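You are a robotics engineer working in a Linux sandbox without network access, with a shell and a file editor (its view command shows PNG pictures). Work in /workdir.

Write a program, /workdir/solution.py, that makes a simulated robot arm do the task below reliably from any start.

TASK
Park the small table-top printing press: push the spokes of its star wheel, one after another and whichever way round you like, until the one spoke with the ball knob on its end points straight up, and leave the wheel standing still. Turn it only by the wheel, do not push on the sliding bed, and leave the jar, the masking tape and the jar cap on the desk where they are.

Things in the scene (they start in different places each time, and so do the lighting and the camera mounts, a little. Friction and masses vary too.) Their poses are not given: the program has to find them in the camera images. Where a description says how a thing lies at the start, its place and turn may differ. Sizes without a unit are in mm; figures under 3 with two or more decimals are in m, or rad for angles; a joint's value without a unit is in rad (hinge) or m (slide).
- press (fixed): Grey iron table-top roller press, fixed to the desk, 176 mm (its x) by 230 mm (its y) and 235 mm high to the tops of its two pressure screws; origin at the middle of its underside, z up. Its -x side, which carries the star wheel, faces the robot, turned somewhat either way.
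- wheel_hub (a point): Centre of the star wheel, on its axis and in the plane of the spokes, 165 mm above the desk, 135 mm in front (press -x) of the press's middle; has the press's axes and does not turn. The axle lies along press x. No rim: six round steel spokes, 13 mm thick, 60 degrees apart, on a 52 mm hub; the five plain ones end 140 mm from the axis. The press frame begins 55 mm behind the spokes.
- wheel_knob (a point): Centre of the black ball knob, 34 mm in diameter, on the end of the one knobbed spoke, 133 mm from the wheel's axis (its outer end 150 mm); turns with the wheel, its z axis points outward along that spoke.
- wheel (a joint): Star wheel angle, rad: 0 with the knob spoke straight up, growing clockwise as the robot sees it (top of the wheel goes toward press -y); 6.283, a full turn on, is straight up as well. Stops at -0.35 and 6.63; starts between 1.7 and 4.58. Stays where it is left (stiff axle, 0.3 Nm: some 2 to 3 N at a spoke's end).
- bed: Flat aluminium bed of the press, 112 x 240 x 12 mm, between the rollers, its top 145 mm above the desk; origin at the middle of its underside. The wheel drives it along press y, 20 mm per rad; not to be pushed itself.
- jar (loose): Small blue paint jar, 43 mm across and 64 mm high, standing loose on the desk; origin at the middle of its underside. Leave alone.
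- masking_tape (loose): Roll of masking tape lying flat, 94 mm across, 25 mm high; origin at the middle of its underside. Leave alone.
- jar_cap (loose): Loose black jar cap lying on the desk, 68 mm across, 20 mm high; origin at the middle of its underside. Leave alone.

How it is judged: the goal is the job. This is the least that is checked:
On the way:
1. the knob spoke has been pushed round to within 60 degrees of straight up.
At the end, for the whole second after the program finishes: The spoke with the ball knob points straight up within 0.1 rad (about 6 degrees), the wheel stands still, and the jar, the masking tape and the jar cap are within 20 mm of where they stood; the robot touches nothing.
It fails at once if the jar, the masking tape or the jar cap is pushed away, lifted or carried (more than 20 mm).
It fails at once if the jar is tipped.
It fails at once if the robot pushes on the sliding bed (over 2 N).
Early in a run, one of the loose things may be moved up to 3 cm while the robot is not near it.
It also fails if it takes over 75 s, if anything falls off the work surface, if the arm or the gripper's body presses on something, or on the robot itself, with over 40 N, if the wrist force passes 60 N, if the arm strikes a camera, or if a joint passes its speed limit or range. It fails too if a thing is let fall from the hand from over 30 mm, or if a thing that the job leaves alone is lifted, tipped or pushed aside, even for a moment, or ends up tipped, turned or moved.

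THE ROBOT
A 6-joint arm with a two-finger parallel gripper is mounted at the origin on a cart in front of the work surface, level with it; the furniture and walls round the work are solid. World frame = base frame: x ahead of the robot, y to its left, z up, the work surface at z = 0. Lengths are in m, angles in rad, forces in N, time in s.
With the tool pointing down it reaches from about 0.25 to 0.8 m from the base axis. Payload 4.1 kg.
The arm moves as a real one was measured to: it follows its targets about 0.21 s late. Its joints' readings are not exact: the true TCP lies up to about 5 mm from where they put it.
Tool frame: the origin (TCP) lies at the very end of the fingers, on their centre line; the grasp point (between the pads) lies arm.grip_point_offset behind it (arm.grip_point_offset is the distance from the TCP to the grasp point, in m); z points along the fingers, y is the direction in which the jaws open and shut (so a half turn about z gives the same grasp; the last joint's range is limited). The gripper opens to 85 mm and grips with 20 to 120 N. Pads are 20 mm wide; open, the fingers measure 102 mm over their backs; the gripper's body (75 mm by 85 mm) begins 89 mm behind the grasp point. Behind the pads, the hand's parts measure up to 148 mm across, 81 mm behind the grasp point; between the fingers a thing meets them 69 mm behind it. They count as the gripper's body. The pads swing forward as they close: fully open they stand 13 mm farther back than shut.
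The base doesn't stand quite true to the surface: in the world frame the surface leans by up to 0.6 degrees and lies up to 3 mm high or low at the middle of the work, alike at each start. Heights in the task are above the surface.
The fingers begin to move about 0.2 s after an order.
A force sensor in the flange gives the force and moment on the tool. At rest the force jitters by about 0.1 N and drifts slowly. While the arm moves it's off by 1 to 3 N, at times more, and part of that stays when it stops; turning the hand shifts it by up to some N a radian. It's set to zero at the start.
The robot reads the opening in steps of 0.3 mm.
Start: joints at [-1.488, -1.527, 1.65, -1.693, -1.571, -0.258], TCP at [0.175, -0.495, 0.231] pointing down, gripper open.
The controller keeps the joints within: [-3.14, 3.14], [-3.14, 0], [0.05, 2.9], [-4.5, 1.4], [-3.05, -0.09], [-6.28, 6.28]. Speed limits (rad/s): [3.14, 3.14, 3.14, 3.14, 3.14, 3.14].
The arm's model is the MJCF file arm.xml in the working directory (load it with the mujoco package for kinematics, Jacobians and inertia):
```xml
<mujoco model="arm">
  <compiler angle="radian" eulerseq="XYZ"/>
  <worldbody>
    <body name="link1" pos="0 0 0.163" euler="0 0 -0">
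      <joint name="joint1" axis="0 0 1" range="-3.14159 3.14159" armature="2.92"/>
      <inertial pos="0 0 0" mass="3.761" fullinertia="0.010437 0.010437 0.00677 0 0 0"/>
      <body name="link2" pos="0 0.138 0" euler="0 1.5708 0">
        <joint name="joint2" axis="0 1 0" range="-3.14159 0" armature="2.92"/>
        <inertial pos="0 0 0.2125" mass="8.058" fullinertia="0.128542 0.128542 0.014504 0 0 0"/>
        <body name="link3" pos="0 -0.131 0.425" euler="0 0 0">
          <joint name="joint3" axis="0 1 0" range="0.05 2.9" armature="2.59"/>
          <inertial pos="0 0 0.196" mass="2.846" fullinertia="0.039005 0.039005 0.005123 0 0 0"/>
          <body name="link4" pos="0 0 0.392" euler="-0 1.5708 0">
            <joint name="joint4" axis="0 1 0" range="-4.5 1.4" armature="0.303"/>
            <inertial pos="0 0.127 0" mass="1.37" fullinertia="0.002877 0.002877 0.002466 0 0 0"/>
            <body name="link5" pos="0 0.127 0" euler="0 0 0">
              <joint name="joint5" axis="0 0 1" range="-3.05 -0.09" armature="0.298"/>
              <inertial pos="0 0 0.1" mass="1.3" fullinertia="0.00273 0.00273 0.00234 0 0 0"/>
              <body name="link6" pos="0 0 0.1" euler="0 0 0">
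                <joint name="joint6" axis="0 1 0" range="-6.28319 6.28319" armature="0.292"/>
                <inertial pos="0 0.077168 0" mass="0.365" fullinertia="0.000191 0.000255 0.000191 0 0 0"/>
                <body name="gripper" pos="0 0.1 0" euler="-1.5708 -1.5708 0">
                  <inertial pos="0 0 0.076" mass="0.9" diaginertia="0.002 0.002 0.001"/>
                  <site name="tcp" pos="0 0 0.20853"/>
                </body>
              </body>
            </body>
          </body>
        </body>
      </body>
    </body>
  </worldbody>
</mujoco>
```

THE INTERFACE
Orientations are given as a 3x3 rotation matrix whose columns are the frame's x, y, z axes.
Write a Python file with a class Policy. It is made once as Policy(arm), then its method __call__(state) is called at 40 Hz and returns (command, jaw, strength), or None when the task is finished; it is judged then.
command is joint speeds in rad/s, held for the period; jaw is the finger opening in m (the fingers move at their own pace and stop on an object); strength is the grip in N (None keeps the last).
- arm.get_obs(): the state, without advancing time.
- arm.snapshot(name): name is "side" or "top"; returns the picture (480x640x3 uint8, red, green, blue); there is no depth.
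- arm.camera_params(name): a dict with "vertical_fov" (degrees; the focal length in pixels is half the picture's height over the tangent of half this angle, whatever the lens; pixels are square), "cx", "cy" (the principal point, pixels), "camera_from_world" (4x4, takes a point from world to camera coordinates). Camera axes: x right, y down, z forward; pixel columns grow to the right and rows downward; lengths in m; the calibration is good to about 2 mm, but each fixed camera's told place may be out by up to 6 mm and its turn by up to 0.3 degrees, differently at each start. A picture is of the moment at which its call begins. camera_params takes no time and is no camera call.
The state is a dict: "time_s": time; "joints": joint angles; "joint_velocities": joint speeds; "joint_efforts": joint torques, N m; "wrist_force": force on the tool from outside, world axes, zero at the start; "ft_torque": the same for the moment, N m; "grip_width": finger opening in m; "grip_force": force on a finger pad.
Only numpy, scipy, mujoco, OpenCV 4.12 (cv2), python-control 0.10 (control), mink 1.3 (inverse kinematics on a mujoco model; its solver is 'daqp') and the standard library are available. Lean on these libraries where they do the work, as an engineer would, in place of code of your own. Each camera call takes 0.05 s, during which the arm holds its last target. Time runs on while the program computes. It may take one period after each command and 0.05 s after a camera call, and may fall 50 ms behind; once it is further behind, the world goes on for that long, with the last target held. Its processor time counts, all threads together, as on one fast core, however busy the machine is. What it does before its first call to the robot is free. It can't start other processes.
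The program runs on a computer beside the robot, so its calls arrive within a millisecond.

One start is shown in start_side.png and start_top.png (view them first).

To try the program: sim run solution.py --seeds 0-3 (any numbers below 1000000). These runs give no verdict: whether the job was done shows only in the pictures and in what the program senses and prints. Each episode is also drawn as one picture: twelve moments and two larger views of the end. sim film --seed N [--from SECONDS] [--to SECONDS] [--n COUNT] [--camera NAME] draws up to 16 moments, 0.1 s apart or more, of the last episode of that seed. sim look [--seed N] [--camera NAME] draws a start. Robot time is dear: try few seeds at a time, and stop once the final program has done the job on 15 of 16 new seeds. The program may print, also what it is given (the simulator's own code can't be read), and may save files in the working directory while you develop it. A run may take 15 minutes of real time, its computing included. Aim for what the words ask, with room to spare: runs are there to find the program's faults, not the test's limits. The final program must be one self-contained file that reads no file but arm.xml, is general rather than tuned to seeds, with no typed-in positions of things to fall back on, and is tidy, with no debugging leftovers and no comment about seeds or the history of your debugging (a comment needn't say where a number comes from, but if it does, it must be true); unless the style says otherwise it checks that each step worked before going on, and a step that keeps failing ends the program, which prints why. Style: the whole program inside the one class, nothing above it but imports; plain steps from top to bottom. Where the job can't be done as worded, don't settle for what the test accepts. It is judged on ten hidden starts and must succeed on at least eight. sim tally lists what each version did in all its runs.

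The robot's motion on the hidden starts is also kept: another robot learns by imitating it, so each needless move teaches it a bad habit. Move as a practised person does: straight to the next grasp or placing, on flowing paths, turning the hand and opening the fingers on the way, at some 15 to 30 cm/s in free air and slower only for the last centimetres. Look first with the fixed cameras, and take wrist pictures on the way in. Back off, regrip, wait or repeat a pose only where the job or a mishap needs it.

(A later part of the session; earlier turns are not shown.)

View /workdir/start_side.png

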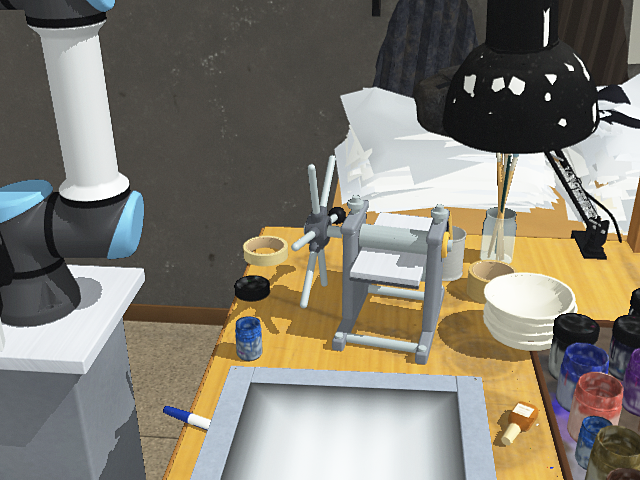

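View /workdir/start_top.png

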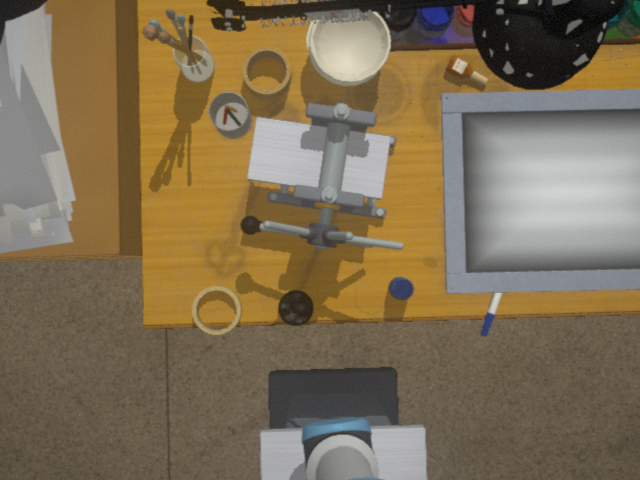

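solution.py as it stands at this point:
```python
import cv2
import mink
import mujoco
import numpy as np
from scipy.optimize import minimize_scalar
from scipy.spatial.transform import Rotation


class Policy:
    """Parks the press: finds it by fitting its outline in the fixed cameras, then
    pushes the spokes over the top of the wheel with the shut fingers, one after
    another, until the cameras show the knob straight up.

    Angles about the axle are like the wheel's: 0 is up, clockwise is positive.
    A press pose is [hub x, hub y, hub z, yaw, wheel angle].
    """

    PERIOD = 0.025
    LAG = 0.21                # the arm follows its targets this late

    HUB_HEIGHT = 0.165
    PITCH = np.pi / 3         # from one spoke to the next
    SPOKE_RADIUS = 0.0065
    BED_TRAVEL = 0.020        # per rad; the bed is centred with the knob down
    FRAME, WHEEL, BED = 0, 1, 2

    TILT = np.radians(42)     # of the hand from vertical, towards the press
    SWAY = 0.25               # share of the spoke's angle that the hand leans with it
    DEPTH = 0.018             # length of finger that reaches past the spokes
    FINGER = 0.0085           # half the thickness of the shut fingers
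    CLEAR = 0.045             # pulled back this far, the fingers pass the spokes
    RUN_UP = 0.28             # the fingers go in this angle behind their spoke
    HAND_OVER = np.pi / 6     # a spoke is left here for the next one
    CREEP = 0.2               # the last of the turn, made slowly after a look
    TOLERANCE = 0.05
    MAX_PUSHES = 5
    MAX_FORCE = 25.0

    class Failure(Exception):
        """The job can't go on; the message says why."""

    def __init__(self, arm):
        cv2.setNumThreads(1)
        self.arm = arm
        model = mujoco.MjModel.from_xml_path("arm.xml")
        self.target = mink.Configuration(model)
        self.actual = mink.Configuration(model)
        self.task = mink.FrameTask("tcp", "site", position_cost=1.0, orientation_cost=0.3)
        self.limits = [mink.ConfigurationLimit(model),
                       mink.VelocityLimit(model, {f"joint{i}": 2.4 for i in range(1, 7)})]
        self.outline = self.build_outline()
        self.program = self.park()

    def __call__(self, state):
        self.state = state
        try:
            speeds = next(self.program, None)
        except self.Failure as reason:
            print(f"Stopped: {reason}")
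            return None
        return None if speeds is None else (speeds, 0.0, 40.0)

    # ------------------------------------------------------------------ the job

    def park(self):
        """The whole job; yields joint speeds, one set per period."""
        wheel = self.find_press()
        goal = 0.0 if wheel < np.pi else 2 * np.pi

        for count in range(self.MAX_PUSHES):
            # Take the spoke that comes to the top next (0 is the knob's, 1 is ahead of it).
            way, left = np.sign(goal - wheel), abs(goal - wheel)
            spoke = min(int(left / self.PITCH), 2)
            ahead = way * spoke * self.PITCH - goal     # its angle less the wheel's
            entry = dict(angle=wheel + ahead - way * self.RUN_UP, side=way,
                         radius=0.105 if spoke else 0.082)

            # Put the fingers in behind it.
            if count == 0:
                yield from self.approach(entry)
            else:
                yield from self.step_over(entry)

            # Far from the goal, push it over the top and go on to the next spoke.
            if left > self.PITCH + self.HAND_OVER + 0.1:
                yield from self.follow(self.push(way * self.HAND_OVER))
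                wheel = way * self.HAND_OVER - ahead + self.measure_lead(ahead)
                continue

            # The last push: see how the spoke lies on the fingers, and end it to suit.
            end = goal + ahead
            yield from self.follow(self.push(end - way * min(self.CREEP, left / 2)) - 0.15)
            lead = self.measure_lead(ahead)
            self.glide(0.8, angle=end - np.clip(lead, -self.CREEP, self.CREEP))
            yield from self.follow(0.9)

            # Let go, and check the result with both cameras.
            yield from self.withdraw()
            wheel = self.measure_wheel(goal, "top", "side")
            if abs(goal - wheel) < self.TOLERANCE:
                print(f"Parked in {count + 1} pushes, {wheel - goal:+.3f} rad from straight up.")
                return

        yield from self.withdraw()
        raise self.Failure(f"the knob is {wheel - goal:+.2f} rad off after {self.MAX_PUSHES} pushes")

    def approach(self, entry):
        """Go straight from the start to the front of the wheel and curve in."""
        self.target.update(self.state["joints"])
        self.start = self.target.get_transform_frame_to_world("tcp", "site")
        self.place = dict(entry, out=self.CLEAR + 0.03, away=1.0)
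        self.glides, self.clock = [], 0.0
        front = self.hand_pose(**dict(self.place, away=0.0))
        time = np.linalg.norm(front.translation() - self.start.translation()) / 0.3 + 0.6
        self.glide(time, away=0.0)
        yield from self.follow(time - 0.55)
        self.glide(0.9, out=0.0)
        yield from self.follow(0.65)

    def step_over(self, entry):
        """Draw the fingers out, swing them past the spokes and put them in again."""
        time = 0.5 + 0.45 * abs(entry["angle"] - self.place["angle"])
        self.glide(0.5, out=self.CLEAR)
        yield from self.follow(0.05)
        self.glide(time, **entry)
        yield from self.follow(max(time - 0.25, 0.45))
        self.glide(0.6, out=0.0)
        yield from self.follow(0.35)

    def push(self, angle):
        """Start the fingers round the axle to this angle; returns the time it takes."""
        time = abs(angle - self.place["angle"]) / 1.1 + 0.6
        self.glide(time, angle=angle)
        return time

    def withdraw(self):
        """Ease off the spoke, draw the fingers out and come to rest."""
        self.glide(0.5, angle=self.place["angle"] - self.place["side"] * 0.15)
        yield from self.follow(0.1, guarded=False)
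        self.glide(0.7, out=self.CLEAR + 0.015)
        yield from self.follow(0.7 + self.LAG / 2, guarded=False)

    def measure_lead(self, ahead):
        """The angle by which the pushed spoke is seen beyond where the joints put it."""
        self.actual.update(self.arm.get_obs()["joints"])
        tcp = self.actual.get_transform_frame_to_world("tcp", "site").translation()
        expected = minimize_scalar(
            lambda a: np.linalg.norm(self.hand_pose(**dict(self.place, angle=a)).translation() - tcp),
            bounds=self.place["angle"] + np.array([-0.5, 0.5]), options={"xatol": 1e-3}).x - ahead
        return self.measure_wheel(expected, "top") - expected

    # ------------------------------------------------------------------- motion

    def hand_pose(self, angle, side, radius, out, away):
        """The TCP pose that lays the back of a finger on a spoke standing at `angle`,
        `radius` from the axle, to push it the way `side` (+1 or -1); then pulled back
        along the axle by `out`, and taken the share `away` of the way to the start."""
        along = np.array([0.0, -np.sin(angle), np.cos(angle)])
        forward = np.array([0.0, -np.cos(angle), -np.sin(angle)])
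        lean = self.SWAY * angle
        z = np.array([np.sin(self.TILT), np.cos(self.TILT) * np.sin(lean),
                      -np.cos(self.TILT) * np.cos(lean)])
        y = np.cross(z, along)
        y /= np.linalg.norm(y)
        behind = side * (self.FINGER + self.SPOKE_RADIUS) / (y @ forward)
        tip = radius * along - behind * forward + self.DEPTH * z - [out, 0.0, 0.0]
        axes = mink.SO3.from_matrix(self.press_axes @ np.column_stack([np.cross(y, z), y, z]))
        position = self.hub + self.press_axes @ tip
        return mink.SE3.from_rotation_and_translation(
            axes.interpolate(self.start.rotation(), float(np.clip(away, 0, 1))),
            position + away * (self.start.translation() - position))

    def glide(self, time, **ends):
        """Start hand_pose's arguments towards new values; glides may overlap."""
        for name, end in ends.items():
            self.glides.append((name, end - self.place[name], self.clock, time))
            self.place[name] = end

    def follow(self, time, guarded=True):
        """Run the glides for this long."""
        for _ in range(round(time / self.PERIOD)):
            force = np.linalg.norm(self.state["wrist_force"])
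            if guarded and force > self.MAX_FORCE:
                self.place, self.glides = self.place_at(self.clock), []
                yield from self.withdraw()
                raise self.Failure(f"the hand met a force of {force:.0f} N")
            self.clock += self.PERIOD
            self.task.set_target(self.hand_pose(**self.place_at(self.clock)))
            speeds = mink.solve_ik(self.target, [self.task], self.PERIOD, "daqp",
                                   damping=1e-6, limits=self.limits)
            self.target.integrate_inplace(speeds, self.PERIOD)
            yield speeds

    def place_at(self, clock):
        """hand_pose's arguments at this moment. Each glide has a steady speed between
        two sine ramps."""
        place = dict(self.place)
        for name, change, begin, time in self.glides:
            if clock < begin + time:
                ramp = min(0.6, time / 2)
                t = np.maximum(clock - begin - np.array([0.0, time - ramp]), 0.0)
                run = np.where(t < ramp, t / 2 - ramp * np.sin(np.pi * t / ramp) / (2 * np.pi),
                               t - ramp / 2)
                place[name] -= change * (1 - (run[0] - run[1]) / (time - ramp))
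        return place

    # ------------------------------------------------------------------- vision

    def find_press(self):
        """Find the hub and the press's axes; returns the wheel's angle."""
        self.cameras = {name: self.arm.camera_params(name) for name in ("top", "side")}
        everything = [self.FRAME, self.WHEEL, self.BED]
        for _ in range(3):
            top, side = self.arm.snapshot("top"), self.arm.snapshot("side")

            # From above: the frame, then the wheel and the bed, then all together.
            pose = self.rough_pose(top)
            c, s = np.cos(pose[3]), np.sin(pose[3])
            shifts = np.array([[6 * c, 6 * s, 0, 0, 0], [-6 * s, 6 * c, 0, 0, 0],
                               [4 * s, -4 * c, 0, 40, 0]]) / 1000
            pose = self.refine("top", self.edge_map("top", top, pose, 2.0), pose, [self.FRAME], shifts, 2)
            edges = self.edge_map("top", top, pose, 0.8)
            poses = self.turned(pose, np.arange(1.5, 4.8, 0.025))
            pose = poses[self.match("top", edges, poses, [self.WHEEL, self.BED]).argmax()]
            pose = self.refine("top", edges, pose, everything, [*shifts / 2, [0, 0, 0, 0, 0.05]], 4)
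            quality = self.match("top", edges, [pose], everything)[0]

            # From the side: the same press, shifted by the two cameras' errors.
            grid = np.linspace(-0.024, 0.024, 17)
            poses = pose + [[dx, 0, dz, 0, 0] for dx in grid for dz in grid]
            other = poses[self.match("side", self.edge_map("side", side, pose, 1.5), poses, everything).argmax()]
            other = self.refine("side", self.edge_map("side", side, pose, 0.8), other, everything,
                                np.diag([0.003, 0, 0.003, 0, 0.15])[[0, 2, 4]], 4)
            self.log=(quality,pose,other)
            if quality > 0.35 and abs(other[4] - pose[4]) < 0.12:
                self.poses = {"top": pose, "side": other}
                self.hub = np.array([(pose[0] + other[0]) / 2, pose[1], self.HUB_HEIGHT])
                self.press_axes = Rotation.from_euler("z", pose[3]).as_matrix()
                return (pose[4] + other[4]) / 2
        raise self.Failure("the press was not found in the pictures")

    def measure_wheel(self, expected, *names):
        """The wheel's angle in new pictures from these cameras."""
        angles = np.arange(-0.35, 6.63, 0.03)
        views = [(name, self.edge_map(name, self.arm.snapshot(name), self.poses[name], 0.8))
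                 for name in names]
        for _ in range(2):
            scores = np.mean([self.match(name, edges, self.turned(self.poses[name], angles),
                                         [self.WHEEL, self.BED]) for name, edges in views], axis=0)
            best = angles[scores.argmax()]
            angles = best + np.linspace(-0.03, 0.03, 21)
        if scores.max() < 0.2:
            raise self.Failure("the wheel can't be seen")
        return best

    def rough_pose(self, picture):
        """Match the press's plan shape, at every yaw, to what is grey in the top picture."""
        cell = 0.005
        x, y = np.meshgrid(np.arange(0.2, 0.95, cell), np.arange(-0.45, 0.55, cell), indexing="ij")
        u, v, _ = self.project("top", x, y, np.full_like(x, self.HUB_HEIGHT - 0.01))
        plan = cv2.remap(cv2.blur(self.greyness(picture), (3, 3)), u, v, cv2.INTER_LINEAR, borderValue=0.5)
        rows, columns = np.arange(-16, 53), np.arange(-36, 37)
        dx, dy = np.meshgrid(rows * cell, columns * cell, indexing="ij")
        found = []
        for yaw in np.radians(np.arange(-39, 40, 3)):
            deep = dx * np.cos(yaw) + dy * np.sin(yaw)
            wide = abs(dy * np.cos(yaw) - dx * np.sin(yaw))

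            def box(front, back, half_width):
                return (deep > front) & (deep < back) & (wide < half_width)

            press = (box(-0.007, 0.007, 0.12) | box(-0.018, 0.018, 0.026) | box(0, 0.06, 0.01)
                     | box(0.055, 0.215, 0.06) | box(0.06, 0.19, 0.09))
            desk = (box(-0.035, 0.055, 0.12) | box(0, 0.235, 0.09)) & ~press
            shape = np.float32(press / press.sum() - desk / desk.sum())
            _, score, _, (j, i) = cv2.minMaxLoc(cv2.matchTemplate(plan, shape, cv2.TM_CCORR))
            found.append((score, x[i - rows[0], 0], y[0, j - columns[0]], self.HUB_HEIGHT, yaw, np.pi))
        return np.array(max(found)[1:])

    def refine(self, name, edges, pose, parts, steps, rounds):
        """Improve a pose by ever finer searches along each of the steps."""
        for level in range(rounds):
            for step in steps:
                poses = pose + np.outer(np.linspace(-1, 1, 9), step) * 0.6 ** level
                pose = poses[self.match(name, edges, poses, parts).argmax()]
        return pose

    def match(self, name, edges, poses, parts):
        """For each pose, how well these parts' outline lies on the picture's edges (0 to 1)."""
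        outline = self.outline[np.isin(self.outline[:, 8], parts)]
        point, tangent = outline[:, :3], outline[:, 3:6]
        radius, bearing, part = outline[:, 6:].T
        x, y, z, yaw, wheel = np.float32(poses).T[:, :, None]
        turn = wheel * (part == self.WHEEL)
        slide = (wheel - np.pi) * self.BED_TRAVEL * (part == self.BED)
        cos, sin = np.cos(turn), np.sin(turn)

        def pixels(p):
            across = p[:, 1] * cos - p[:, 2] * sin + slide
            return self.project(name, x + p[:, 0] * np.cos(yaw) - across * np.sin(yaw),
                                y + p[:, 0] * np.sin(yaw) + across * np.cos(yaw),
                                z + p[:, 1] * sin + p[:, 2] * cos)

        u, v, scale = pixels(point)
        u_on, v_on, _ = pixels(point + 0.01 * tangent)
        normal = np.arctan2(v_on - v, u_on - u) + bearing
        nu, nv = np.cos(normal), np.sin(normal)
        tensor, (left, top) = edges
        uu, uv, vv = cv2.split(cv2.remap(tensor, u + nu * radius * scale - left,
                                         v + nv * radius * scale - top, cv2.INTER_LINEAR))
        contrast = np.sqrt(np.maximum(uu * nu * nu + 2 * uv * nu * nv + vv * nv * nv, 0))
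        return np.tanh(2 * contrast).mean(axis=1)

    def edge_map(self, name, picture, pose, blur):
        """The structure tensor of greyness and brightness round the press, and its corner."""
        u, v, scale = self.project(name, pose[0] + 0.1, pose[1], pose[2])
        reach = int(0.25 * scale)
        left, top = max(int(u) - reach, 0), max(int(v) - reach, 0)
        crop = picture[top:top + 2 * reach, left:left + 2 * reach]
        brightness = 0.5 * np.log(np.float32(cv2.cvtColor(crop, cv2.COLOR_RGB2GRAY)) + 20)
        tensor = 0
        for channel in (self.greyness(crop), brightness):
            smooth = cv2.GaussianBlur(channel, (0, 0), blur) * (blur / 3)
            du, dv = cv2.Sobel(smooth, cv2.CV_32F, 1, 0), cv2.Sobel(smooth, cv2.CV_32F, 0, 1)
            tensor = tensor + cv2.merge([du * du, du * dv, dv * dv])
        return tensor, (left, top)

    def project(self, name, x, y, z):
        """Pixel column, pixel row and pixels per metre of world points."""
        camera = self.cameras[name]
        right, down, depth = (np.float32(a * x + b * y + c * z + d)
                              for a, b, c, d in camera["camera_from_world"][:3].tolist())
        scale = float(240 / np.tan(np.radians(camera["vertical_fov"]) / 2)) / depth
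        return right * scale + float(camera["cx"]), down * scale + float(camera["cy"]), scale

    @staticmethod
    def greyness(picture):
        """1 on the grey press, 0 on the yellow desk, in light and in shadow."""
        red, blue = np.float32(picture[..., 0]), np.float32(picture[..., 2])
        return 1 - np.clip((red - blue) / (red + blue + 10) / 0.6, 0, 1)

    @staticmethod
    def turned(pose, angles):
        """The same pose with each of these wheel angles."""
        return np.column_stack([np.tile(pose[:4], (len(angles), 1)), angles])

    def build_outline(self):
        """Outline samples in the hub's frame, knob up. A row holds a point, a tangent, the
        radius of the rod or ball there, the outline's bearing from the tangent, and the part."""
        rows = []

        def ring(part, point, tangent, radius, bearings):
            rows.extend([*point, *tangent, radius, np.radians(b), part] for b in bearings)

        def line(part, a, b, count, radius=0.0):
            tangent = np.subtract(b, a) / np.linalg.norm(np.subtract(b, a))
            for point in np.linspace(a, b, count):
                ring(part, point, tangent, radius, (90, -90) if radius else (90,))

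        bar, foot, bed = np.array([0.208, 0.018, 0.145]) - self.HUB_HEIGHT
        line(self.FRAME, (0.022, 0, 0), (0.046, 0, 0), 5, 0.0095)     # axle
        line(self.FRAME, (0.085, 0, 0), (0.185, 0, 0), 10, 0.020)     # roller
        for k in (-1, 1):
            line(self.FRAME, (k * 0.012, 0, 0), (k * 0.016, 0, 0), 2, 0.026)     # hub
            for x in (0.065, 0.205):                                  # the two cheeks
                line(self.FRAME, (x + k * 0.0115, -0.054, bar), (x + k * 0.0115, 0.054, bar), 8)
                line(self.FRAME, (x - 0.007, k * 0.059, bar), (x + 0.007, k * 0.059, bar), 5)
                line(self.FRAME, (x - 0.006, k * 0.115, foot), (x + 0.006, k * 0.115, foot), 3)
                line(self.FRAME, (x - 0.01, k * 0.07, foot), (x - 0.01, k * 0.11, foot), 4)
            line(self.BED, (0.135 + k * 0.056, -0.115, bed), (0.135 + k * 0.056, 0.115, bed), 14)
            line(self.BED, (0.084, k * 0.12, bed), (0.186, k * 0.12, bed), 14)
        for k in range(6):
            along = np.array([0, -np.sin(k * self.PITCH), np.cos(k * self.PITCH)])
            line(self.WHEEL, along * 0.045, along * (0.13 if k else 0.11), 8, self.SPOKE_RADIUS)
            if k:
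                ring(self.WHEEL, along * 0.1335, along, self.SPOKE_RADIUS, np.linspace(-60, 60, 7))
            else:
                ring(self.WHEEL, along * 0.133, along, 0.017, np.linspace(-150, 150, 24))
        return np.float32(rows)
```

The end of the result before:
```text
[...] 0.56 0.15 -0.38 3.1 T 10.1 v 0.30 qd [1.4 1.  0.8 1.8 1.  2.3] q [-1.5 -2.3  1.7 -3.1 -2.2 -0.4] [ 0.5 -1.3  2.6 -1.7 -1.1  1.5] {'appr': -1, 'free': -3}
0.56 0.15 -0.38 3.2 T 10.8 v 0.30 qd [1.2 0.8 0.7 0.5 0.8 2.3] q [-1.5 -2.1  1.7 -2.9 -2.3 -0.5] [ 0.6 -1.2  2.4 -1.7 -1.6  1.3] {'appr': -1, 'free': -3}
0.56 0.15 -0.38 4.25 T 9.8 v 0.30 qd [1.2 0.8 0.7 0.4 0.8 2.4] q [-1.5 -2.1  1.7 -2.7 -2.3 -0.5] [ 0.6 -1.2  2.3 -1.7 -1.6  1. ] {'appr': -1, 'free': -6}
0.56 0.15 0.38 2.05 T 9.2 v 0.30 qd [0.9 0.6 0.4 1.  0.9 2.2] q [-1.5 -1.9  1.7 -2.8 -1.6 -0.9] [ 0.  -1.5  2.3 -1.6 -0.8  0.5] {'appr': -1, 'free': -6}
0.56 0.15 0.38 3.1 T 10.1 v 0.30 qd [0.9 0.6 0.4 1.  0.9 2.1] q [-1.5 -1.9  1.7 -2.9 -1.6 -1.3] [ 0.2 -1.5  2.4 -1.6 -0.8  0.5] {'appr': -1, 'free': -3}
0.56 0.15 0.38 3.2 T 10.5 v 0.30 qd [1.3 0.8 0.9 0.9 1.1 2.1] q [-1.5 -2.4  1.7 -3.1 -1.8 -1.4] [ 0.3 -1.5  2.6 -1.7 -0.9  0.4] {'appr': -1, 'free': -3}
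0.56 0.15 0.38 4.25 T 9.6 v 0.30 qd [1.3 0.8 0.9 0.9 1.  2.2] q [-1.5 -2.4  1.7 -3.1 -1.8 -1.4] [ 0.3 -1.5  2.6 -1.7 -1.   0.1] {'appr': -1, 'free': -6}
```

```bash
cd /workdir; cat > clr.py <<'E'
import numpy as np, itertools
# rough shut two-finger hand behind the pads: (s0,s1,half x,y0 at s0,y1 at s1)
parts=[(.040,.10,.0195,.014,.02),(.038,.047,.0135,.010,.031),(.047,.057,.0135,.031,.034),(.057,.088,.0135,.034,.061),(.088,.11,.0135,.061,.045),(.090,.108,.03,.04,.0425),(.108,.21,.0375,.0425,.0425)]
HP=np.array([(x*hx,y*(y0+(y1-y0)*t),-(s0+(s1-s0)*t)) for s0,s1,hx,y0,y1 in parts for t in np.linspace(0,1,5) for x in np.linspace(-1,1,5) for y in np.linspace(-1,1,7)])
PAD=np.array([(x*.011,y*.0085,-s) for s in np.linspace(0,.038,9) for x in np.linspace(-1,1,5) for y in (-1,0,1)])
def dist(P,w):
    c=9
    for k in range(6):
        b=w+k*np.pi/3;u=np.array([0,-np.sin(b),np.cos(b)])
        c=min(c,np.linalg.norm(P-np.clip(P@u,0,.1335)[:,None]*u,axis=1).min()-.0065)
        if k==0:c=min(c,np.linalg.norm(P-.133*u,axis=1).min()-.017)
    return c
def pose(a,tilt,al,roll,r,th,D):
    u=np.array([0,-np.sin(a),np.cos(a)]);f=np.array([0,-np.cos(a),-np.sin(a)]);l=al*a
    z=np.array([np.sin(tilt),np.cos(tilt)*np.sin(l),-np.cos(tilt)*np.cos(l)])
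    b=l+roll*(a-l);y=np.cross(z,[0,-np.sin(b),np.cos(b)]);y/=np.linalg.norm(y)
    R=np.c_[np.cross(y,z),y,z];n=np.cross(z,u);n/=np.linalg.norm(n)
    be=(abs(n@R[:,0])*.011+abs(n@y)*.0085+th)/(n@f)
    return r*u-be*f+D*z,R
if __name__=='__main__':
  for tilt,al,roll in itertools.product([36,42],[0.0,.25,.4,.55],[0,.5,1]):
    o=[]
    for a,k,gap in [(-60,2,.25),(-60,2,0),(-60,1,0),(-30,1,0),(0,1,0),(30,2,0),(30,1,0),(60,1,0),(-30,0,0),(0,0,0)]:
        a=np.radians(a);p,R=pose(a-gap,np.radians(tilt),al,roll,.114 if k else .133,.0065 if k else .017,.012)
        o.append(round(1000*dist(p+HP@R.T,a-k*np.pi/3)))
    print(tilt,al,roll,o)
E
python3 clr.py
```

```text
36 0.0 0 [8, -5, -5, -2, 5, 22, 22, 26, 2, 13]
36 0.0 0.5 [-2, -5, -5, -1, 5, 19, 19, 28, 3, 13]
36 0.0 1 [-6, -3, -3, 1, 5, 15, 15, 30, 2, 13]
36 0.25 0 [7, -5, -5, -1, 5, 18, 18, 32, 6, 13]
36 0.25 0.5 [-1, -4, -4, 1, 5, 15, 15, 28, 6, 13]
36 0.25 1 [-3, -1, -1, 1, 5, 12, 12, 23, 5, 13]
36 0.4 0 [8, -3, -3, 1, 5, 15, 15, 26, 8, 13]
36 0.4 0.5 [3, -2, -2, 2, 5, 12, 12, 23, 8, 13]
36 0.4 1 [0, 0, 0, 2, 5, 10, 10, 18, 7, 13]
36 0.55 0 [9, -2, -2, 2, 5, 12, 12, 21, 10, 13]
36 0.55 0.5 [8, 0, 0, 3, 5, 10, 10, 17, 9, 13]
36 0.55 1 [4, 1, 1, 3, 5, 8, 8, 14, 8, 13]
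42 0.0 0 [10, -2, -2, 0, 6, 22, 22, 31, 3, 13]
42 0.0 0.5 [-2, -2, -2, 1, 6, 19, 19, 30, 4, 13]
42 0.0 1 [-4, 1, 1, 3, 6, 15, 15, 28, 3, 13]
42 0.25 0 [9, -2, -2, 1, 6, 17, 17, 29, 6, 13]
42 0.25 0.5 [1, -1, -1, 2, 6, 15, 15, 26, 7, 13]
42 0.25 1 [0, 1, 1, 3, 6, 12, 12, 21, 6, 13]
42 0.4 0 [10, -1, -1, 2, 6, 15, 15, 25, 8, 13]
42 0.4 0.5 [4, 0, 0, 3, 6, 13, 13, 22, 8, 13]
42 0.4 1 [3, 2, 2, 4, 6, 11, 11, 18, 7, 13]
42 0.55 0 [10, 1, 1, 3, 6, 13, 13, 20, 10, 13]
42 0.55 0.5 [9, 1, 1, 4, 6, 11, 11, 17, 9, 13]
42 0.55 1 [7, 3, 3, 4, 6, 9, 9, 14, 9, 13]
```

```bash
cd /workdir; python3 - <<'E'
s=open('solution.py').read()
a=s.index('    def hand_pose');b=s.index('    def glide')
s=s[:a]+'''    def hand_pose(self, angle, side, radius, girth, out, away):
        """The TCP pose that lays the back of a finger on a spoke standing at `angle`, to push
        it the way `side` (+1 or -1) at `radius` from the axle, where its half thickness is
        `girth`; then lifted out by `out`, and taken the share `away` of the way to the start."""
        along = np.array([0.0, -np.sin(angle), np.cos(angle)])
        forward = np.array([0.0, -np.cos(angle), -np.sin(angle)])
        axes = mink.SO3.from_x_radians(self.SWAY * angle) @ mink.SO3.from_y_radians(-self.TILT) \\
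            @ mink.SO3.from_x_radians(np.pi)
        x, y, z = axes.as_matrix().T
        normal = np.cross(z, along)
        normal /= np.linalg.norm(normal)
        behind = (girth + np.abs([normal @ x, normal @ y]) @ self.FINGER) / (normal @ forward)
        tip = (radius * along - side * behind * forward + self.DEPTH * z
               + out * (0.87 * along - [0.5, 0.0, 0.0]))
        position = self.hub + self.press_axes @ tip
        return mink.SE3.from_rotation_and_translation(
            (self.press_axes @ axes).interpolate(self.start.rotation(), float(np.clip(away, 0, 1))),
            position + away * (self.start.translation() - position))

'''+s[b:]
s=s.replace('np.radians(42)','np.radians(40)').replace('SWAY = 0.25 ','SWAY = 0.4  ').replace('DEPTH = 0.018','DEPTH = 0.012')
s=s.replace('FINGER = 0.0085           # half the thickness of the shut fingers','FINGER = (0.010, 0.0085)  # half the width and half the thickness of the shut fingers')
s=s.replace('CLEAR = 0.045             # pulled back this far','CLEAR = 0.05              # lifted out this far')
s=s.replace('''radius=0.105 if spoke else 0.082)''','''radius=0.114 if spoke else self.KNOB_REACH,
                         girth=self.SPOKE_RADIUS if spoke else self.KNOB_RADIUS)''')
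s=s.replace("    SPOKE_RADIUS = 0.0065\n","    SPOKE_RADIUS = 0.0065\n    KNOB_RADIUS = 0.017\n    KNOB_REACH = 0.133        # from the axle to the knob's centre\n")
s=s.replace("along * 0.133, along, 0.017,","along * self.KNOB_REACH, along, self.KNOB_RADIUS,\n                    ")
s=s.replace('Rotation.from_euler("z", pose[3]).as_matrix()','mink.SO3.from_z_radians(pose[3])').replace('from scipy.spatial.transform import Rotation\n','')
s=s.replace('out=self.CLEAR + 0.03','out=self.CLEAR + 0.02').replace('RUN_UP = 0.28 ','RUN_UP = 0.22 ')
open('solution.py','w').write(s)
E
cat > off.py <<'E'
# offline dry run: motion with an ideal wheel, rough hand clearances
import numpy as np,itertools,mink
from solution import Policy
from clr import HP,PAD,dist
np.set_printoptions(precision=3,suppress=True,linewidth=200)
q0=np.array([-1.488,-1.527,1.65,-1.693,-1.571,-0.258]);pts=np.r_[HP,PAD]
for X,Y,yaw,w in itertools.product([.555,.69],[-.02,.17],[-.37,0,.37],[2.08,3.1,3.2,4.21]):
    if X>.6 and yaw==0: continue
    x,y=X-.135*np.cos(yaw),Y-.135*np.sin(yaw)
    p=Policy(None);S=dict(w=w,ph='appr')
    def fp():
        p.hub=np.array([x,y,.165]);p.press_axes=mink.SO3.from_z_radians(yaw);return w
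    p.find_press=fp;p.measure_lead=lambda a:0.;p.measure_wheel=lambda e,*n:e
    op=p.push
    def push(a): S['ahead']=p.place['angle']+p.place['side']*p.RUN_UP-S['w'];S['ph']='push';return op(a)
    p.push=push
    so=p.step_over
    def step(e): S['ph']='step';S['t']=p.clock;return so(e)
    p.step_over=step
    q=q0.copy();Q=[];V=[];C={};TP=[];err=0
    while True:
        r=p(dict(joints=q,wrist_force=np.zeros(3)))
        if r is None:break
        q=q+r[0]*.025;Q.append(q);V.append(r[0])
        T=p.target.get_transform_frame_to_world('tcp','site');TP.append(T.translation().copy())
        pl=p.place_at(p.clock);side=pl['side'];err=max(err,np.linalg.norm(p.hand_pose(**pl).translation()-TP[-1]))
        if S['ph']=='push' and side*(pl['angle']-S['ahead']-S['w'])>0:
            S['w']=pl['angle']-S['ahead'];C['out@contact']=max(C.get('out@contact',0),pl['out'])
        P=(T.translation()+pts@T.rotation().as_matrix().T-p.hub)@p.press_axes.as_matrix()
        if S['ph']=='appr' or S['ph']=='step' and p.clock>S['t']+.35: C[S['ph']]=min(C.get(S['ph'],9),dist(P,S['w']))
    Q=np.array(Q);V=np.array(V);sp=np.linalg.norm(np.diff(TP,axis=0),axis=1)/.025
    print(X,Y,yaw,w,'T %.1f v %.2f e %.0f'%(len(Q)*.025,sp.max(),err*1000),'qd',abs(V).max(0).round(1),'q',Q.min(0).round(1),Q.max(0).round(1),{k:round(v*1000) for k,v in C.items()})
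E
OMP_NUM_THREADS=1 python3 off.py | grep -v Parked
```

```text
0.555 -0.02 -0.37 2.08 T 8.3 v 0.34 e 23 qd [2.4 1.3 0.8 2.3 2.1 2.4] q [-1.7 -2.6  1.7 -2.5 -2.1 -1.2] [ 0.2 -1.5  2.6 -1.3 -0.7  0.3] {'appr': 11, 'out@contact': 0, 'step': 4}
0.555 -0.02 -0.37 3.1 T 9.2 v 0.32 e 16 qd [2.4 1.3 0.8 2.4 2.2 2.4] q [-1.7 -2.6  1.7 -2.5 -2.3 -1.1] [ 0.5 -1.5  2.6 -1.3 -0.7  0.6] {'appr': 11, 'out@contact': 0, 'step': 5}
0.555 -0.02 -0.37 3.2 T 10.3 v 0.42 e 1 qd [2.4 1.6 0.8 2.  2.2 1.6] q [-1.5 -2.6  1.7 -2.5 -2.4 -0.8] [ 0.5 -1.5  2.5 -1.4 -0.8  0.7] {'appr': 11, 'out@contact': 0, 'step': 15}
0.555 -0.02 -0.37 4.21 T 9.4 v 0.49 e 3 qd [2.4 1.7 0.8 0.7 2.3 1.7] q [-1.5 -2.4  1.7 -2.5 -2.4 -0.3] [ 0.5 -1.5  2.4 -1.7 -1.3  0.7] {'appr': 11, 'out@contact': 0, 'step': 16}
0.555 -0.02 0 2.08 T 8.2 v 0.45 e 2 qd [2.4 1.  0.6 2.  1.9 2.4] q [-1.5 -2.4  1.7 -2.5 -1.6 -1.3] [-0.3 -1.5  2.4 -1.6 -0.8 -0.3] {'appr': 11, 'out@contact': 0, 'step': 16}
0.555 -0.02 0 3.1 T 9.1 v 0.40 e 1 qd [2.4 0.9 0.6 2.  1.9 2.2] q [-1.5 -2.4  1.7 -2.7 -2.  -1.3] [ 0.2 -1.5  2.4 -1.6 -0.8 -0.1] {'appr': 11, 'out@contact': 0, 'step': 15}
0.555 -0.02 0 3.2 T 10.1 v 0.35 e 11 qd [2.4 1.3 0.8 2.  2.4 2. ] q [-1.5 -2.5  1.7 -2.9 -2.2 -1.2] [ 0.4 -1.5  2.5 -1.5 -0.8  0.1] {'appr': 11, 'out@contact': 0, 'step': 12}
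0.555 -0.02 0 4.21 T 9.2 v 0.37 e 17 qd [2.4 1.3 0.8 1.9 2.4 2.1] q [-1.5 -2.5  1.7 -2.9 -2.2 -0.9] [ 0.4 -1.5  2.5 -1.7 -0.9  0.1] {'appr': 11, 'out@contact': 0, 'step': 13}
0.555 -0.02 0.37 2.08 T 8.2 v 0.43 e 0 qd [0.7 1.6 0.9 1.6 0.6 1. ] q [-1.5 -2.4  1.7 -2.  -1.6 -1.5] [-0.9 -1.5  2.4 -1.5 -0.8 -0.3] {'appr': 11, 'out@contact': 0, 'step': 16}
0.555 -0.02 0.37 3.1 T 9.1 v 0.39 e 0 qd [0.7 1.5 0.8 1.5 0.6 1. ] q [-1.5 -2.7  1.7 -2.4 -1.6 -1.5] [-0.6 -1.5  2.6 -1.5 -0.8 -0.3] {'appr': 11, 'out@contact': 0, 'step': 15}
0.555 -0.02 0.37 3.2 T 9.8 v 0.39 e 13 qd [2.4 2.1 1.  2.4 1.2 2.2] q [-1.7 -3.1  1.7 -2.7 -1.6 -1.7] [-0.4 -1.5  2.8 -1.1 -0.8 -0.3] {'appr': 11, 'out@contact': 0, 'step': 15}
0.555 -0.02 0.37 4.21 T 8.9 v 0.43 e 7 qd [2.4 2.1 1.  2.4 1.  2.2] q [-1.7 -3.1  1.7 -2.8 -1.6 -1.6] [-0.3 -1.5  2.8 -1.2 -0.9 -0.3] {'appr': 11, 'out@contact': 0, 'step': 16}
0.555 0.17 -0.37 2.08 T 8.9 v 0.43 e 24 qd [2.4 2.  1.3 2.4 1.9 2.4] q [-2.  -3.1  1.7 -2.7 -2.2 -1.4] [ 0.7 -1.5  2.8 -0.6 -0.8  0.9] {'appr': 32, 'out@contact': 0, 'step': 16}
0.555 0.17 -0.37 3.1 T 9.8 v 0.39 e 25 qd [2.4 2.  1.3 2.4 1.9 2.4] q [-2.  -3.1  1.6 -2.7 -2.4 -1.4] [ 0.8 -1.4  2.8 -0.6 -0.8  1. ] {'appr': 33, 'out@contact': 0, 'step': 15}
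0.555 0.17 -0.37 3.2 T 10.9 v 0.39 e 0 qd [1.5 1.4 1.2 0.9 1.  1.1] q [-1.5 -2.5  1.6 -2.7 -2.4 -0.3] [ 0.8 -1.2  2.5 -1.7 -1.5  1.1] {'appr': -4, 'out@contact': 0, 'step': 15}
0.555 0.17 -0.37 4.21 T 10.0 v 0.43 e 0 qd [1.5 1.5 1.3 1.  1.  1.1] q [-1.5 -2.2  1.6 -2.5 -2.4 -0.3] [ 0.8 -1.2  2.3 -1.7 -1.6  1.1] {'appr': -3, 'out@contact': 0, 'step': 16}
0.555 0.17 0 2.08 T 8.7 v 0.36 e 15 qd [2.4 1.2 0.6 2.1 2.2 2.4] q [-1.5 -2.5  1.7 -2.5 -2.  -1.1] [ 0.5 -1.5  2.6 -1.5 -0.7  0.3] {'appr': 11, 'out@contact': 0, 'step': 8}
0.555 0.17 0 3.1 T 9.6 v 0.34 e 9 qd [2.4 1.1 0.6 2.  2.2 2.4] q [-1.5 -2.5  1.7 -2.5 -2.3 -1. ] [ 0.8 -1.5  2.6 -1.5 -0.7  0.5] {'appr': 11, 'out@contact': 0, 'step': 10}
0.555 0.17 0 3.2 T 10.7 v 0.39 e 0 qd [2.4 1.3 0.8 1.5 2.2 1.3] q [-1.5 -2.5  1.7 -2.6 -2.4 -0.6] [ 0.8 -1.5  2.5 -1.7 -0.8  0.7] {'appr': 11, 'out@contact': 0, 'step': 15}
0.555 0.17 0 4.21 T 9.8 v 0.45 e 0 qd [2.4 1.5 0.8 0.7 2.2 1.4] q [-1.5 -2.5  1.7 -2.6 -2.4 -0.4] [ 0.9 -1.5  2.4 -1.7 -1.3  0.7] {'appr': 11, 'out@contact': 0, 'step': 16}
0.555 0.17 0.37 2.08 T 8.7 v 0.43 e 1 qd [2.2 0.9 0.5 1.6 1.7 1.8] q [-1.5 -2.3  1.7 -2.5 -1.6 -1.2] [-0.  -1.5  2.4 -1.6 -0.7 -0.3] {'appr': 11, 'out@contact': 0, 'step': 16}
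0.555 0.17 0.37 3.1 T 9.6 v 0.39 e 1 qd [2.1 0.8 0.5 1.5 1.7 1.7] q [-1.5 -2.3  1.7 -2.8 -1.9 -1.2] [ 0.5 -1.5  2.4 -1.6 -0.8 -0.2] {'appr': 11, 'out@contact': 0, 'step': 15}
0.555 0.17 0.37 3.2 T 10.4 v 0.38 e 6 qd [2.4 1.6 0.8 1.7 2.3 1.7] q [-1.5 -2.8  1.7 -3.  -2.2 -1.1] [ 0.7 -1.5  2.6 -1.6 -0.8  0.1] {'appr': 11, 'out@contact': 0, 'step': 15}
0.555 0.17 0.37 4.21 T 9.5 v 0.40 e 8 qd [2.4 1.6 0.8 1.7 2.4 1.8] q [-1.5 -2.9  1.7 -3.  -2.2 -0.9] [ 0.7 -1.5  2.6 -1.6 -0.9  0.1] {'appr': 11, 'out@contact': 0, 'step': 15}
0.69 -0.02 -0.37 2.08 T 8.5 v 0.43 e 0 qd [2.  0.9 0.8 1.3 2.  1. ] q [-1.5 -2.   1.7 -2.9 -2.  -0.4] [ 0.1 -1.5  2.5 -1.7 -0.8  0.3] {'appr': 11, 'out@contact': 0, 'step': 16}
0.69 -0.02 -0.37 3.1 T 9.5 v 0.39 e 0 qd [1.9 0.9 0.8 1.2 1.9 0.8] q [-1.5 -2.   1.7 -2.9 -2.3 -0.4] [ 0.3 -1.4  2.5 -1.7 -0.9  0.4] {'appr': 11, 'out@contact': 0, 'step': 15}
0.69 -0.02 -0.37 3.2 T 10.5 v 0.39 e 0 qd [1.5 1.  0.7 0.8 1.6 0.7] q [-1.5 -2.1  1.7 -2.7 -2.4 -0.3] [ 0.4 -1.3  2.4 -1.7 -1.1  0.5] {'appr': 11, 'out@contact': 0, 'step': 15}
0.69 -0.02 -0.37 4.21 T 9.6 v 0.43 e 0 qd [1.6 1.1 0.8 0.7 1.7 0.7] q [-1.5 -2.   1.7 -2.7 -2.4 -0.3] [ 0.4 -1.3  2.2 -1.7 -1.4  0.6] {'appr': 11, 'out@contact': 0, 'step': 16}
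0.69 -0.02 0.37 2.08 T 8.6 v 0.43 e 0 qd [0.7 1.2 1.  1.3 0.7 0.7] q [-1.5 -1.9  1.6 -2.5 -1.6 -1.2] [-0.5 -1.3  2.2 -1.7 -0.8 -0.3] {'appr': 11, 'out@contact': 0, 'step': 16}
0.69 -0.02 0.37 3.1 T 9.5 v 0.39 e 0 qd [0.7 1.1 0.9 1.3 0.7 0.6] q [-1.5 -2.1  1.7 -2.9 -1.6 -1.2] [-0.3 -1.3  2.4 -1.7 -0.8 -0.3] {'appr': 11, 'out@contact': 0, 'step': 15}
0.69 -0.02 0.37 3.2 T 10.0 v 0.39 e 0 qd [1.1 0.9 1.1 1.5 1.  0.7] q [-1.5 -2.3  1.7 -3.2 -1.6 -1.2] [-0.2 -1.4  2.6 -1.7 -0.8 -0.3] {'appr': 11, 'out@contact': 0, 'step': 15}
0.69 -0.02 0.37 4.21 T 9.1 v 0.43 e 0 qd [1.2 1.  1.1 1.5 1.1 0.8] q [-1.5 -2.3  1.7 -3.2 -1.6 -1. ] [-0.1 -1.5  2.6 -1.7 -0.9 -0.3] {'appr': 11, 'out@contact': 0, 'step': 16}
0.69 0.17 -0.37 2.08 T 9.1 v 0.43 e 0 qd [1.4 1.2 1.4 1.6 1.5 0.9] q [-1.5 -2.3  1.7 -3.2 -2.2 -0.4] [ 0.5 -1.4  2.6 -1.7 -1.   0.7] {'appr': 11, 'out@contact': 0, 'step': 16}
0.69 0.17 -0.37 3.1 T 10.0 v 0.39 e 0 qd [1.2 1.1 1.4 1.6 1.3 0.9] q [-1.5 -2.3  1.4 -3.1 -2.4 -0.4] [ 0.6 -1.2  2.6 -1.7 -1.1  0.8] {'appr': 11, 'out@contact': 0, 'step': 15}
0.69 0.17 -0.37 3.2 T 11.1 v 0.39 e 0 qd [1.2 1.2 1.3 1.  1.  0.8] q [-1.5 -2.1  1.4 -2.9 -2.4 -0.3] [ 0.7 -1.   2.3 -1.7 -1.5  0.9] {'appr': 11, 'out@contact': 0, 'step': 15}
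0.69 0.17 -0.37 4.21 T 10.2 v 0.43 e 0 qd [1.2 1.3 1.4 1.1 1.  0.8] q [-1.5 -2.1  1.3 -2.7 -2.4 -0.3] [ 0.7 -1.   2.2 -1.7 -1.6  0.9] {'appr': 11, 'out@contact': 0, 'step': 16}
0.69 0.17 0.37 2.08 T 9.0 v 0.43 e 0 qd [1.4 0.7 0.4 1.  1.4 0.9] q [-1.5 -1.9  1.7 -2.7 -1.6 -0.9] [-0.  -1.5  2.2 -1.7 -0.7 -0.3] {'appr': 11, 'out@contact': 0, 'step': 16}
0.69 0.17 0.37 3.1 T 9.9 v 0.39 e 0 qd [1.3 0.6 0.4 0.9 1.3 0.8] q [-1.5 -1.9  1.7 -2.9 -1.8 -0.9] [ 0.3 -1.5  2.2 -1.7 -0.7 -0.3] {'appr': 11, 'out@contact': 0, 'step': 15}
0.69 0.17 0.37 3.2 T 10.5 v 0.39 e 0 qd [1.6 0.8 0.8 1.1 1.7 0.8] q [-1.5 -2.4  1.7 -3.1 -2.  -0.8] [ 0.5 -1.5  2.5 -1.7 -0.8 -0.1] {'appr': 11, 'out@contact': 0, 'step': 15}
0.69 0.17 0.37 4.21 T 9.6 v 0.43 e 0 qd [1.8 0.8 0.8 1.  1.8 0.9] q [-1.5 -2.4  1.7 -3.1 -2.  -0.6] [ 0.5 -1.5  2.5 -1.7 -1.  -0.1] {'appr': 11, 'out@contact': 0, 'step': 16}
```

```bash
cd /workdir; python3 - <<'E'
s=open('solution.py').read()
s=s.replace('np.radians(40)','np.radians(34)').replace('SWAY = 0.4 ','SWAY = 0.2 ').replace('DEPTH = 0.012','DEPTH = 0.014')
s=s.replace('''mink.SO3.from_x_radians(self.SWAY * angle) @ mink.SO3.from_y_radians(-self.TILT) \\
            @ mink.SO3.from_x_radians(np.pi)''','''(mink.SO3.from_x_radians(self.SWAY * angle)
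                @ mink.SO3.from_rpy_radians(np.pi, -self.TILT, 0.0))''')
a=s.index('        position = self.hub + self.press_axes @ tip');b=s.index('    def glide')
s=s[:a]+'''
        # The way from the start is straight, unless it must bow to keep in front of the wheel.
        start = self.press_axes.inverse() @ (self.start.translation() - self.hub)
        bow = max(0.0, (start[0] + tip[0]) / 2 + 0.08)
        tip += away * (start - tip) - [2 * away * (1 - away) * bow, 0.0, 0.0]
        unturned = float(np.clip(away * (1.5 - 0.5 * away), 0, 1))
        return mink.SE3.from_rotation_and_translation(
            (self.press_axes @ axes).interpolate(self.start.rotation(), unturned),
            self.hub + self.press_axes @ tip)

'''+s[b:]
s=s.replace('0.5 + 0.45 * abs(','0.55 + 0.55 * abs(').replace('self.glide(0.5, out=self.CLEAR)\n        yield from self.follow(0.05)\n','self.glide(0.6, out=self.CLEAR)\n')
open('solution.py','w').write(s)
E
OMP_NUM_THREADS=1 python3 off.py | grep -v Parked
```

```text
0.555 -0.02 -0.37 2.08 T 8.4 v 0.37 e 1 qd [2.4 0.9 0.8 1.3 1.7 1.9] q [-1.5 -2.5  1.7 -2.3 -1.9 -0.8] [ 0.  -1.5  2.6 -1.7 -1.   0.3] {'appr': 8, 'out@contact': 0, 'step': 14}
0.555 -0.02 -0.37 3.1 T 9.3 v 0.33 e 0 qd [2.2 0.9 0.8 1.3 1.5 1.6] q [-1.5 -2.5  1.7 -2.3 -2.1 -0.8] [ 0.3 -1.5  2.6 -1.7 -1.   0.6] {'appr': 8, 'out@contact': 0, 'step': 12}
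0.555 -0.02 -0.37 3.2 T 10.4 v 0.33 e 0 qd [1.6 0.9 0.7 1.1 1.2 1.2] q [-1.5 -2.5  1.7 -2.5 -2.1 -0.5] [ 0.4 -1.5  2.4 -1.7 -1.1  0.7] {'appr': 8, 'out@contact': 0, 'step': 12}
0.555 -0.02 -0.37 4.21 T 9.5 v 0.37 e 0 qd [1.7 1.  0.7 0.5 1.2 1.3] q [-1.5 -2.3  1.7 -2.5 -2.1 -0.3] [ 0.4 -1.5  2.3 -1.7 -1.4  0.7] {'appr': 8, 'out@contact': 0, 'step': 14}
0.555 -0.02 0 2.08 T 8.3 v 0.37 e 0 qd [1.7 0.6 0.6 1.1 1.  1.5] q [-1.5 -2.3  1.7 -2.3 -1.6 -1.1] [-0.4 -1.5  2.4 -1.7 -0.9 -0.3] {'appr': 8, 'out@contact': 0, 'step': 14}
0.555 -0.02 0 3.1 T 9.2 v 0.33 e 0 qd [1.6 0.5 0.6 1.  1.  1.4] q [-1.5 -2.3  1.7 -2.4 -1.7 -1.1] [ 0.  -1.5  2.4 -1.7 -0.9 -0.1] {'appr': 8, 'out@contact': 0, 'step': 12}
0.555 -0.02 0 3.2 T 10.2 v 0.34 e 0 qd [2.  0.7 0.7 1.1 1.4 1.6] q [-1.5 -2.3  1.7 -2.7 -1.9 -1.1] [ 0.2 -1.5  2.5 -1.7 -1.   0.2] {'appr': 8, 'out@contact': 0, 'step': 12}
0.555 -0.02 0 4.21 T 9.3 v 0.37 e 0 qd [2.2 0.7 0.7 1.1 1.5 1.7] q [-1.5 -2.3  1.7 -2.7 -1.9 -0.7] [ 0.2 -1.5  2.5 -1.7 -1.1  0.2] {'appr': 8, 'out@contact': 0, 'step': 14}
0.555 -0.02 0.37 2.08 T 8.3 v 0.37 e 0 qd [0.6 1.1 0.7 1.  0.6 1.4] q [-1.5 -2.3  1.7 -2.  -1.6 -1.4] [-0.8 -1.5  2.3 -1.5 -0.9 -0.3] {'appr': 8, 'out@contact': 0, 'step': 14}
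0.555 -0.02 0.37 3.1 T 9.2 v 0.33 e 0 qd [0.6 1.  0.6 1.  0.6 1.4] q [-1.5 -2.5  1.7 -2.1 -1.6 -1.4] [-0.6 -1.5  2.4 -1.6 -0.9 -0.3] {'appr': 8, 'out@contact': 0, 'step': 12}
0.555 -0.02 0.37 3.2 T 9.9 v 0.33 e 0 qd [1.3 1.  0.7 1.1 0.3 0.7] q [-1.5 -2.7  1.7 -2.4 -1.6 -1.4] [-0.5 -1.5  2.6 -1.6 -0.9 -0.3] {'appr': 8, 'out@contact': 0, 'step': 12}
0.555 -0.02 0.37 4.21 T 9.0 v 0.37 e 0 qd [1.3 1.  0.8 1.1 0.4 0.9] q [-1.5 -2.7  1.7 -2.4 -1.6 -1.3] [-0.5 -1.5  2.6 -1.5 -1.  -0.3] {'appr': 8, 'out@contact': 0, 'step': 14}
0.555 0.17 -0.37 2.08 T 9.0 v 0.37 e 0 qd [2.1 1.3 1.  2.2 1.  1.7] q [-1.5 -2.8  1.7 -2.6 -2.1 -0.6] [ 0.6 -1.5  2.6 -1.4 -1.2  0.8] {'appr': 8, 'out@contact': 0, 'step': 14}
0.555 0.17 -0.37 3.1 T 9.9 v 0.33 e 0 qd [2.1 1.2 1.  2.  0.8 1.7] q [-1.5 -2.8  1.7 -2.6 -2.2 -0.6] [ 0.7 -1.5  2.6 -1.4 -1.2  1. ] {'appr': 8, 'out@contact': 0, 'step': 12}
0.555 0.17 -0.37 3.2 T 11.0 v 0.33 e 0 qd [1.5 1.  0.8 0.7 0.5 1.2] q [-1.5 -2.3  1.7 -2.4 -2.2 -0.3] [ 0.7 -1.3  2.4 -1.7 -1.6  1.1] {'appr': 8, 'out@contact': 0, 'step': 12}
0.555 0.17 -0.37 4.21 T 10.1 v 0.37 e 0 qd [1.5 1.1 0.9 0.8 0.5 1.2] q [-1.5 -2.3  1.7 -2.3 -2.2 -0.3] [ 0.7 -1.3  2.3 -1.7 -1.6  1.1] {'appr': 8, 'out@contact': 0, 'step': 14}
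0.555 0.17 0 2.08 T 8.8 v 0.37 e 0 qd [2.1 0.8 0.6 1.1 1.5 1.6] q [-1.5 -2.3  1.7 -2.4 -1.8 -0.7] [ 0.3 -1.5  2.5 -1.7 -1.   0.2] {'appr': 8, 'out@contact': 0, 'step': 14}
0.555 0.17 0 3.1 T 9.8 v 0.33 e 0 qd [1.9 0.8 0.6 1.1 1.4 1.4] q [-1.5 -2.4  1.7 -2.4 -2.  -0.7] [ 0.6 -1.5  2.5 -1.7 -1.   0.5] {'appr': 8, 'out@contact': 0, 'step': 12}
0.555 0.17 0 3.2 T 10.8 v 0.33 e 0 qd [1.6 0.9 0.7 0.9 1.2 1.1] q [-1.5 -2.4  1.7 -2.5 -2.1 -0.4] [ 0.7 -1.5  2.4 -1.7 -1.1  0.7] {'appr': 8, 'out@contact': 0, 'step': 12}
0.555 0.17 0 4.21 T 9.9 v 0.37 e 0 qd [1.7 0.9 0.7 0.5 1.2 1.2] q [-1.5 -2.4  1.7 -2.5 -2.1 -0.3] [ 0.7 -1.5  2.3 -1.7 -1.4  0.7] {'appr': 8, 'out@contact': 0, 'step': 14}
0.555 0.17 0.37 2.08 T 8.8 v 0.37 e 0 qd [1.4 0.6 0.5 1.  0.9 1.3] q [-1.5 -2.2  1.7 -2.3 -1.6 -1.1] [-0.1 -1.5  2.3 -1.7 -0.9 -0.3] {'appr': 8, 'out@contact': 0, 'step': 14}
0.555 0.17 0.37 3.1 T 9.7 v 0.33 e 0 qd [1.4 0.5 0.5 1.  0.9 1.2] q [-1.5 -2.2  1.7 -2.5 -1.7 -1.1] [ 0.3 -1.5  2.3 -1.7 -0.9 -0.2] {'appr': 8, 'out@contact': 0, 'step': 12}
0.555 0.17 0.37 3.2 T 10.6 v 0.33 e 0 qd [1.8 0.8 0.7 1.  1.2 1.3] q [-1.5 -2.6  1.7 -2.7 -1.9 -1. ] [ 0.5 -1.5  2.5 -1.6 -1.   0.1] {'appr': 8, 'out@contact': 0, 'step': 12}
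0.555 0.17 0.37 4.21 T 9.6 v 0.37 e 0 qd [1.9 0.8 0.7 1.  1.3 1.5] q [-1.5 -2.6  1.7 -2.8 -1.9 -0.7] [ 0.5 -1.5  2.5 -1.6 -1.1  0.1] {'appr': 8, 'out@contact': 0, 'step': 14}
0.69 -0.02 -0.37 2.08 T 8.6 v 0.37 e 0 qd [1.4 0.6 0.6 0.9 1.1 0.9] q [-1.5 -2.   1.7 -2.7 -1.9 -0.3] [ 0.  -1.5  2.4 -1.7 -1.2  0.3] {'appr': 8, 'out@contact': 0, 'step': 14}
0.69 -0.02 -0.37 3.1 T 9.6 v 0.33 e 0 qd [1.2 0.6 0.6 0.9 1.  0.8] q [-1.5 -2.   1.7 -2.7 -2.  -0.3] [ 0.2 -1.5  2.4 -1.7 -1.2  0.5] {'appr': 8, 'out@contact': 0, 'step': 12}
0.69 -0.02 -0.37 3.2 T 10.7 v 0.33 e 0 qd [1.  0.7 0.5 0.5 0.9 0.7] q [-1.5 -2.   1.7 -2.5 -2.1 -0.3] [ 0.3 -1.3  2.2 -1.7 -1.3  0.6] {'appr': 8, 'out@contact': 0, 'step': 12}
0.69 -0.02 -0.37 4.21 T 9.7 v 0.37 e 0 qd [1.1 0.8 0.6 0.6 0.9 0.8] q [-1.5 -1.9  1.7 -2.5 -2.1 -0.3] [ 0.3 -1.3  2.1 -1.7 -1.5  0.6] {'appr': 8, 'out@contact': 0, 'step': 14}
0.69 -0.02 0.37 2.08 T 8.7 v 0.37 e 0 qd [0.5 0.8 0.7 0.9 0.5 1. ] q [-1.5 -1.8  1.7 -2.3 -1.6 -1.1] [-0.5 -1.3  2.1 -1.7 -0.9 -0.3] {'appr': 8, 'out@contact': 0, 'step': 14}
0.69 -0.02 0.37 3.1 T 9.6 v 0.33 e 0 qd [0.5 0.7 0.6 0.9 0.5 1. ] q [-1.5 -2.   1.7 -2.5 -1.6 -1.1] [-0.4 -1.3  2.2 -1.7 -0.9 -0.3] {'appr': 8, 'out@contact': 0, 'step': 12}
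0.69 -0.02 0.37 3.2 T 10.1 v 0.33 e 0 qd [0.8 0.6 0.8 0.9 0.5 0.6] q [-1.5 -2.2  1.7 -2.8 -1.6 -1.1] [-0.2 -1.5  2.4 -1.7 -1.  -0.3] {'appr': 8, 'out@contact': 0, 'step': 12}
0.69 -0.02 0.37 4.21 T 9.2 v 0.37 e 0 qd [0.9 0.7 0.8 0.9 0.6 0.7] q [-1.5 -2.2  1.7 -2.8 -1.6 -1. ] [-0.2 -1.5  2.4 -1.7 -1.  -0.3] {'appr': 8, 'out@contact': 0, 'step': 14}
0.69 0.17 -0.37 2.08 T 9.2 v 0.37 e 0 qd [1.  0.9 1.  1.1 0.8 0.7] q [-1.5 -2.2  1.7 -2.8 -2.  -0.3] [ 0.4 -1.4  2.4 -1.7 -1.4  0.7] {'appr': 8, 'out@contact': 0, 'step': 14}
0.69 0.17 -0.37 3.1 T 10.1 v 0.33 e 0 qd [0.9 0.8 1.  1.1 0.7 0.6] q [-1.5 -2.2  1.4 -2.8 -2.1 -0.3] [ 0.6 -1.3  2.4 -1.7 -1.4  0.8] {'appr': 8, 'out@contact': 0, 'step': 12}
0.69 0.17 -0.37 3.2 T 11.2 v 0.33 e 0 qd [1.1 0.9 0.9 0.7 0.5 0.8] q [-1.5 -2.   1.4 -2.6 -2.2 -0.3] [ 0.6 -1.1  2.2 -1.7 -1.6  0.9] {'appr': 8, 'out@contact': 0, 'step': 12}
0.69 0.17 -0.37 4.21 T 10.3 v 0.37 e 0 qd [1.1 0.9 1.  0.8 0.5 0.8] q [-1.5 -2.   1.4 -2.4 -2.2 -0.3] [ 0.6 -1.1  2.2 -1.7 -1.6  0.9] {'appr': 8, 'out@contact': 0, 'step': 14}
0.69 0.17 0.37 2.08 T 9.1 v 0.37 e 0 qd [1.  0.5 0.4 0.8 0.7 0.8] q [-1.5 -1.8  1.7 -2.5 -1.6 -0.8] [-0.  -1.5  2.1 -1.7 -1.  -0.3] {'appr': 8, 'out@contact': 0, 'step': 14}
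0.69 0.17 0.37 3.1 T 10.0 v 0.33 e 0 qd [0.9 0.4 0.4 0.7 0.7 0.7] q [-1.5 -1.8  1.7 -2.6 -1.6 -0.8] [ 0.2 -1.5  2.1 -1.7 -1.  -0.2] {'appr': 8, 'out@contact': 0, 'step': 12}
0.69 0.17 0.37 3.2 T 10.7 v 0.33 e 0 qd [1.1 0.6 0.6 0.7 0.9 0.7] q [-1.5 -2.2  1.7 -2.8 -1.8 -0.8] [ 0.3 -1.5  2.3 -1.7 -1.   0.1] {'appr': 8, 'out@contact': 0, 'step': 12}
0.69 0.17 0.37 4.21 T 9.8 v 0.37 e 0 qd [1.2 0.6 0.6 0.7 0.9 0.8] q [-1.5 -2.2  1.7 -2.8 -1.8 -0.6] [ 0.4 -1.5  2.3 -1.7 -1.1  0.1] {'appr': 8, 'out@contact': 0, 'step': 14}
```

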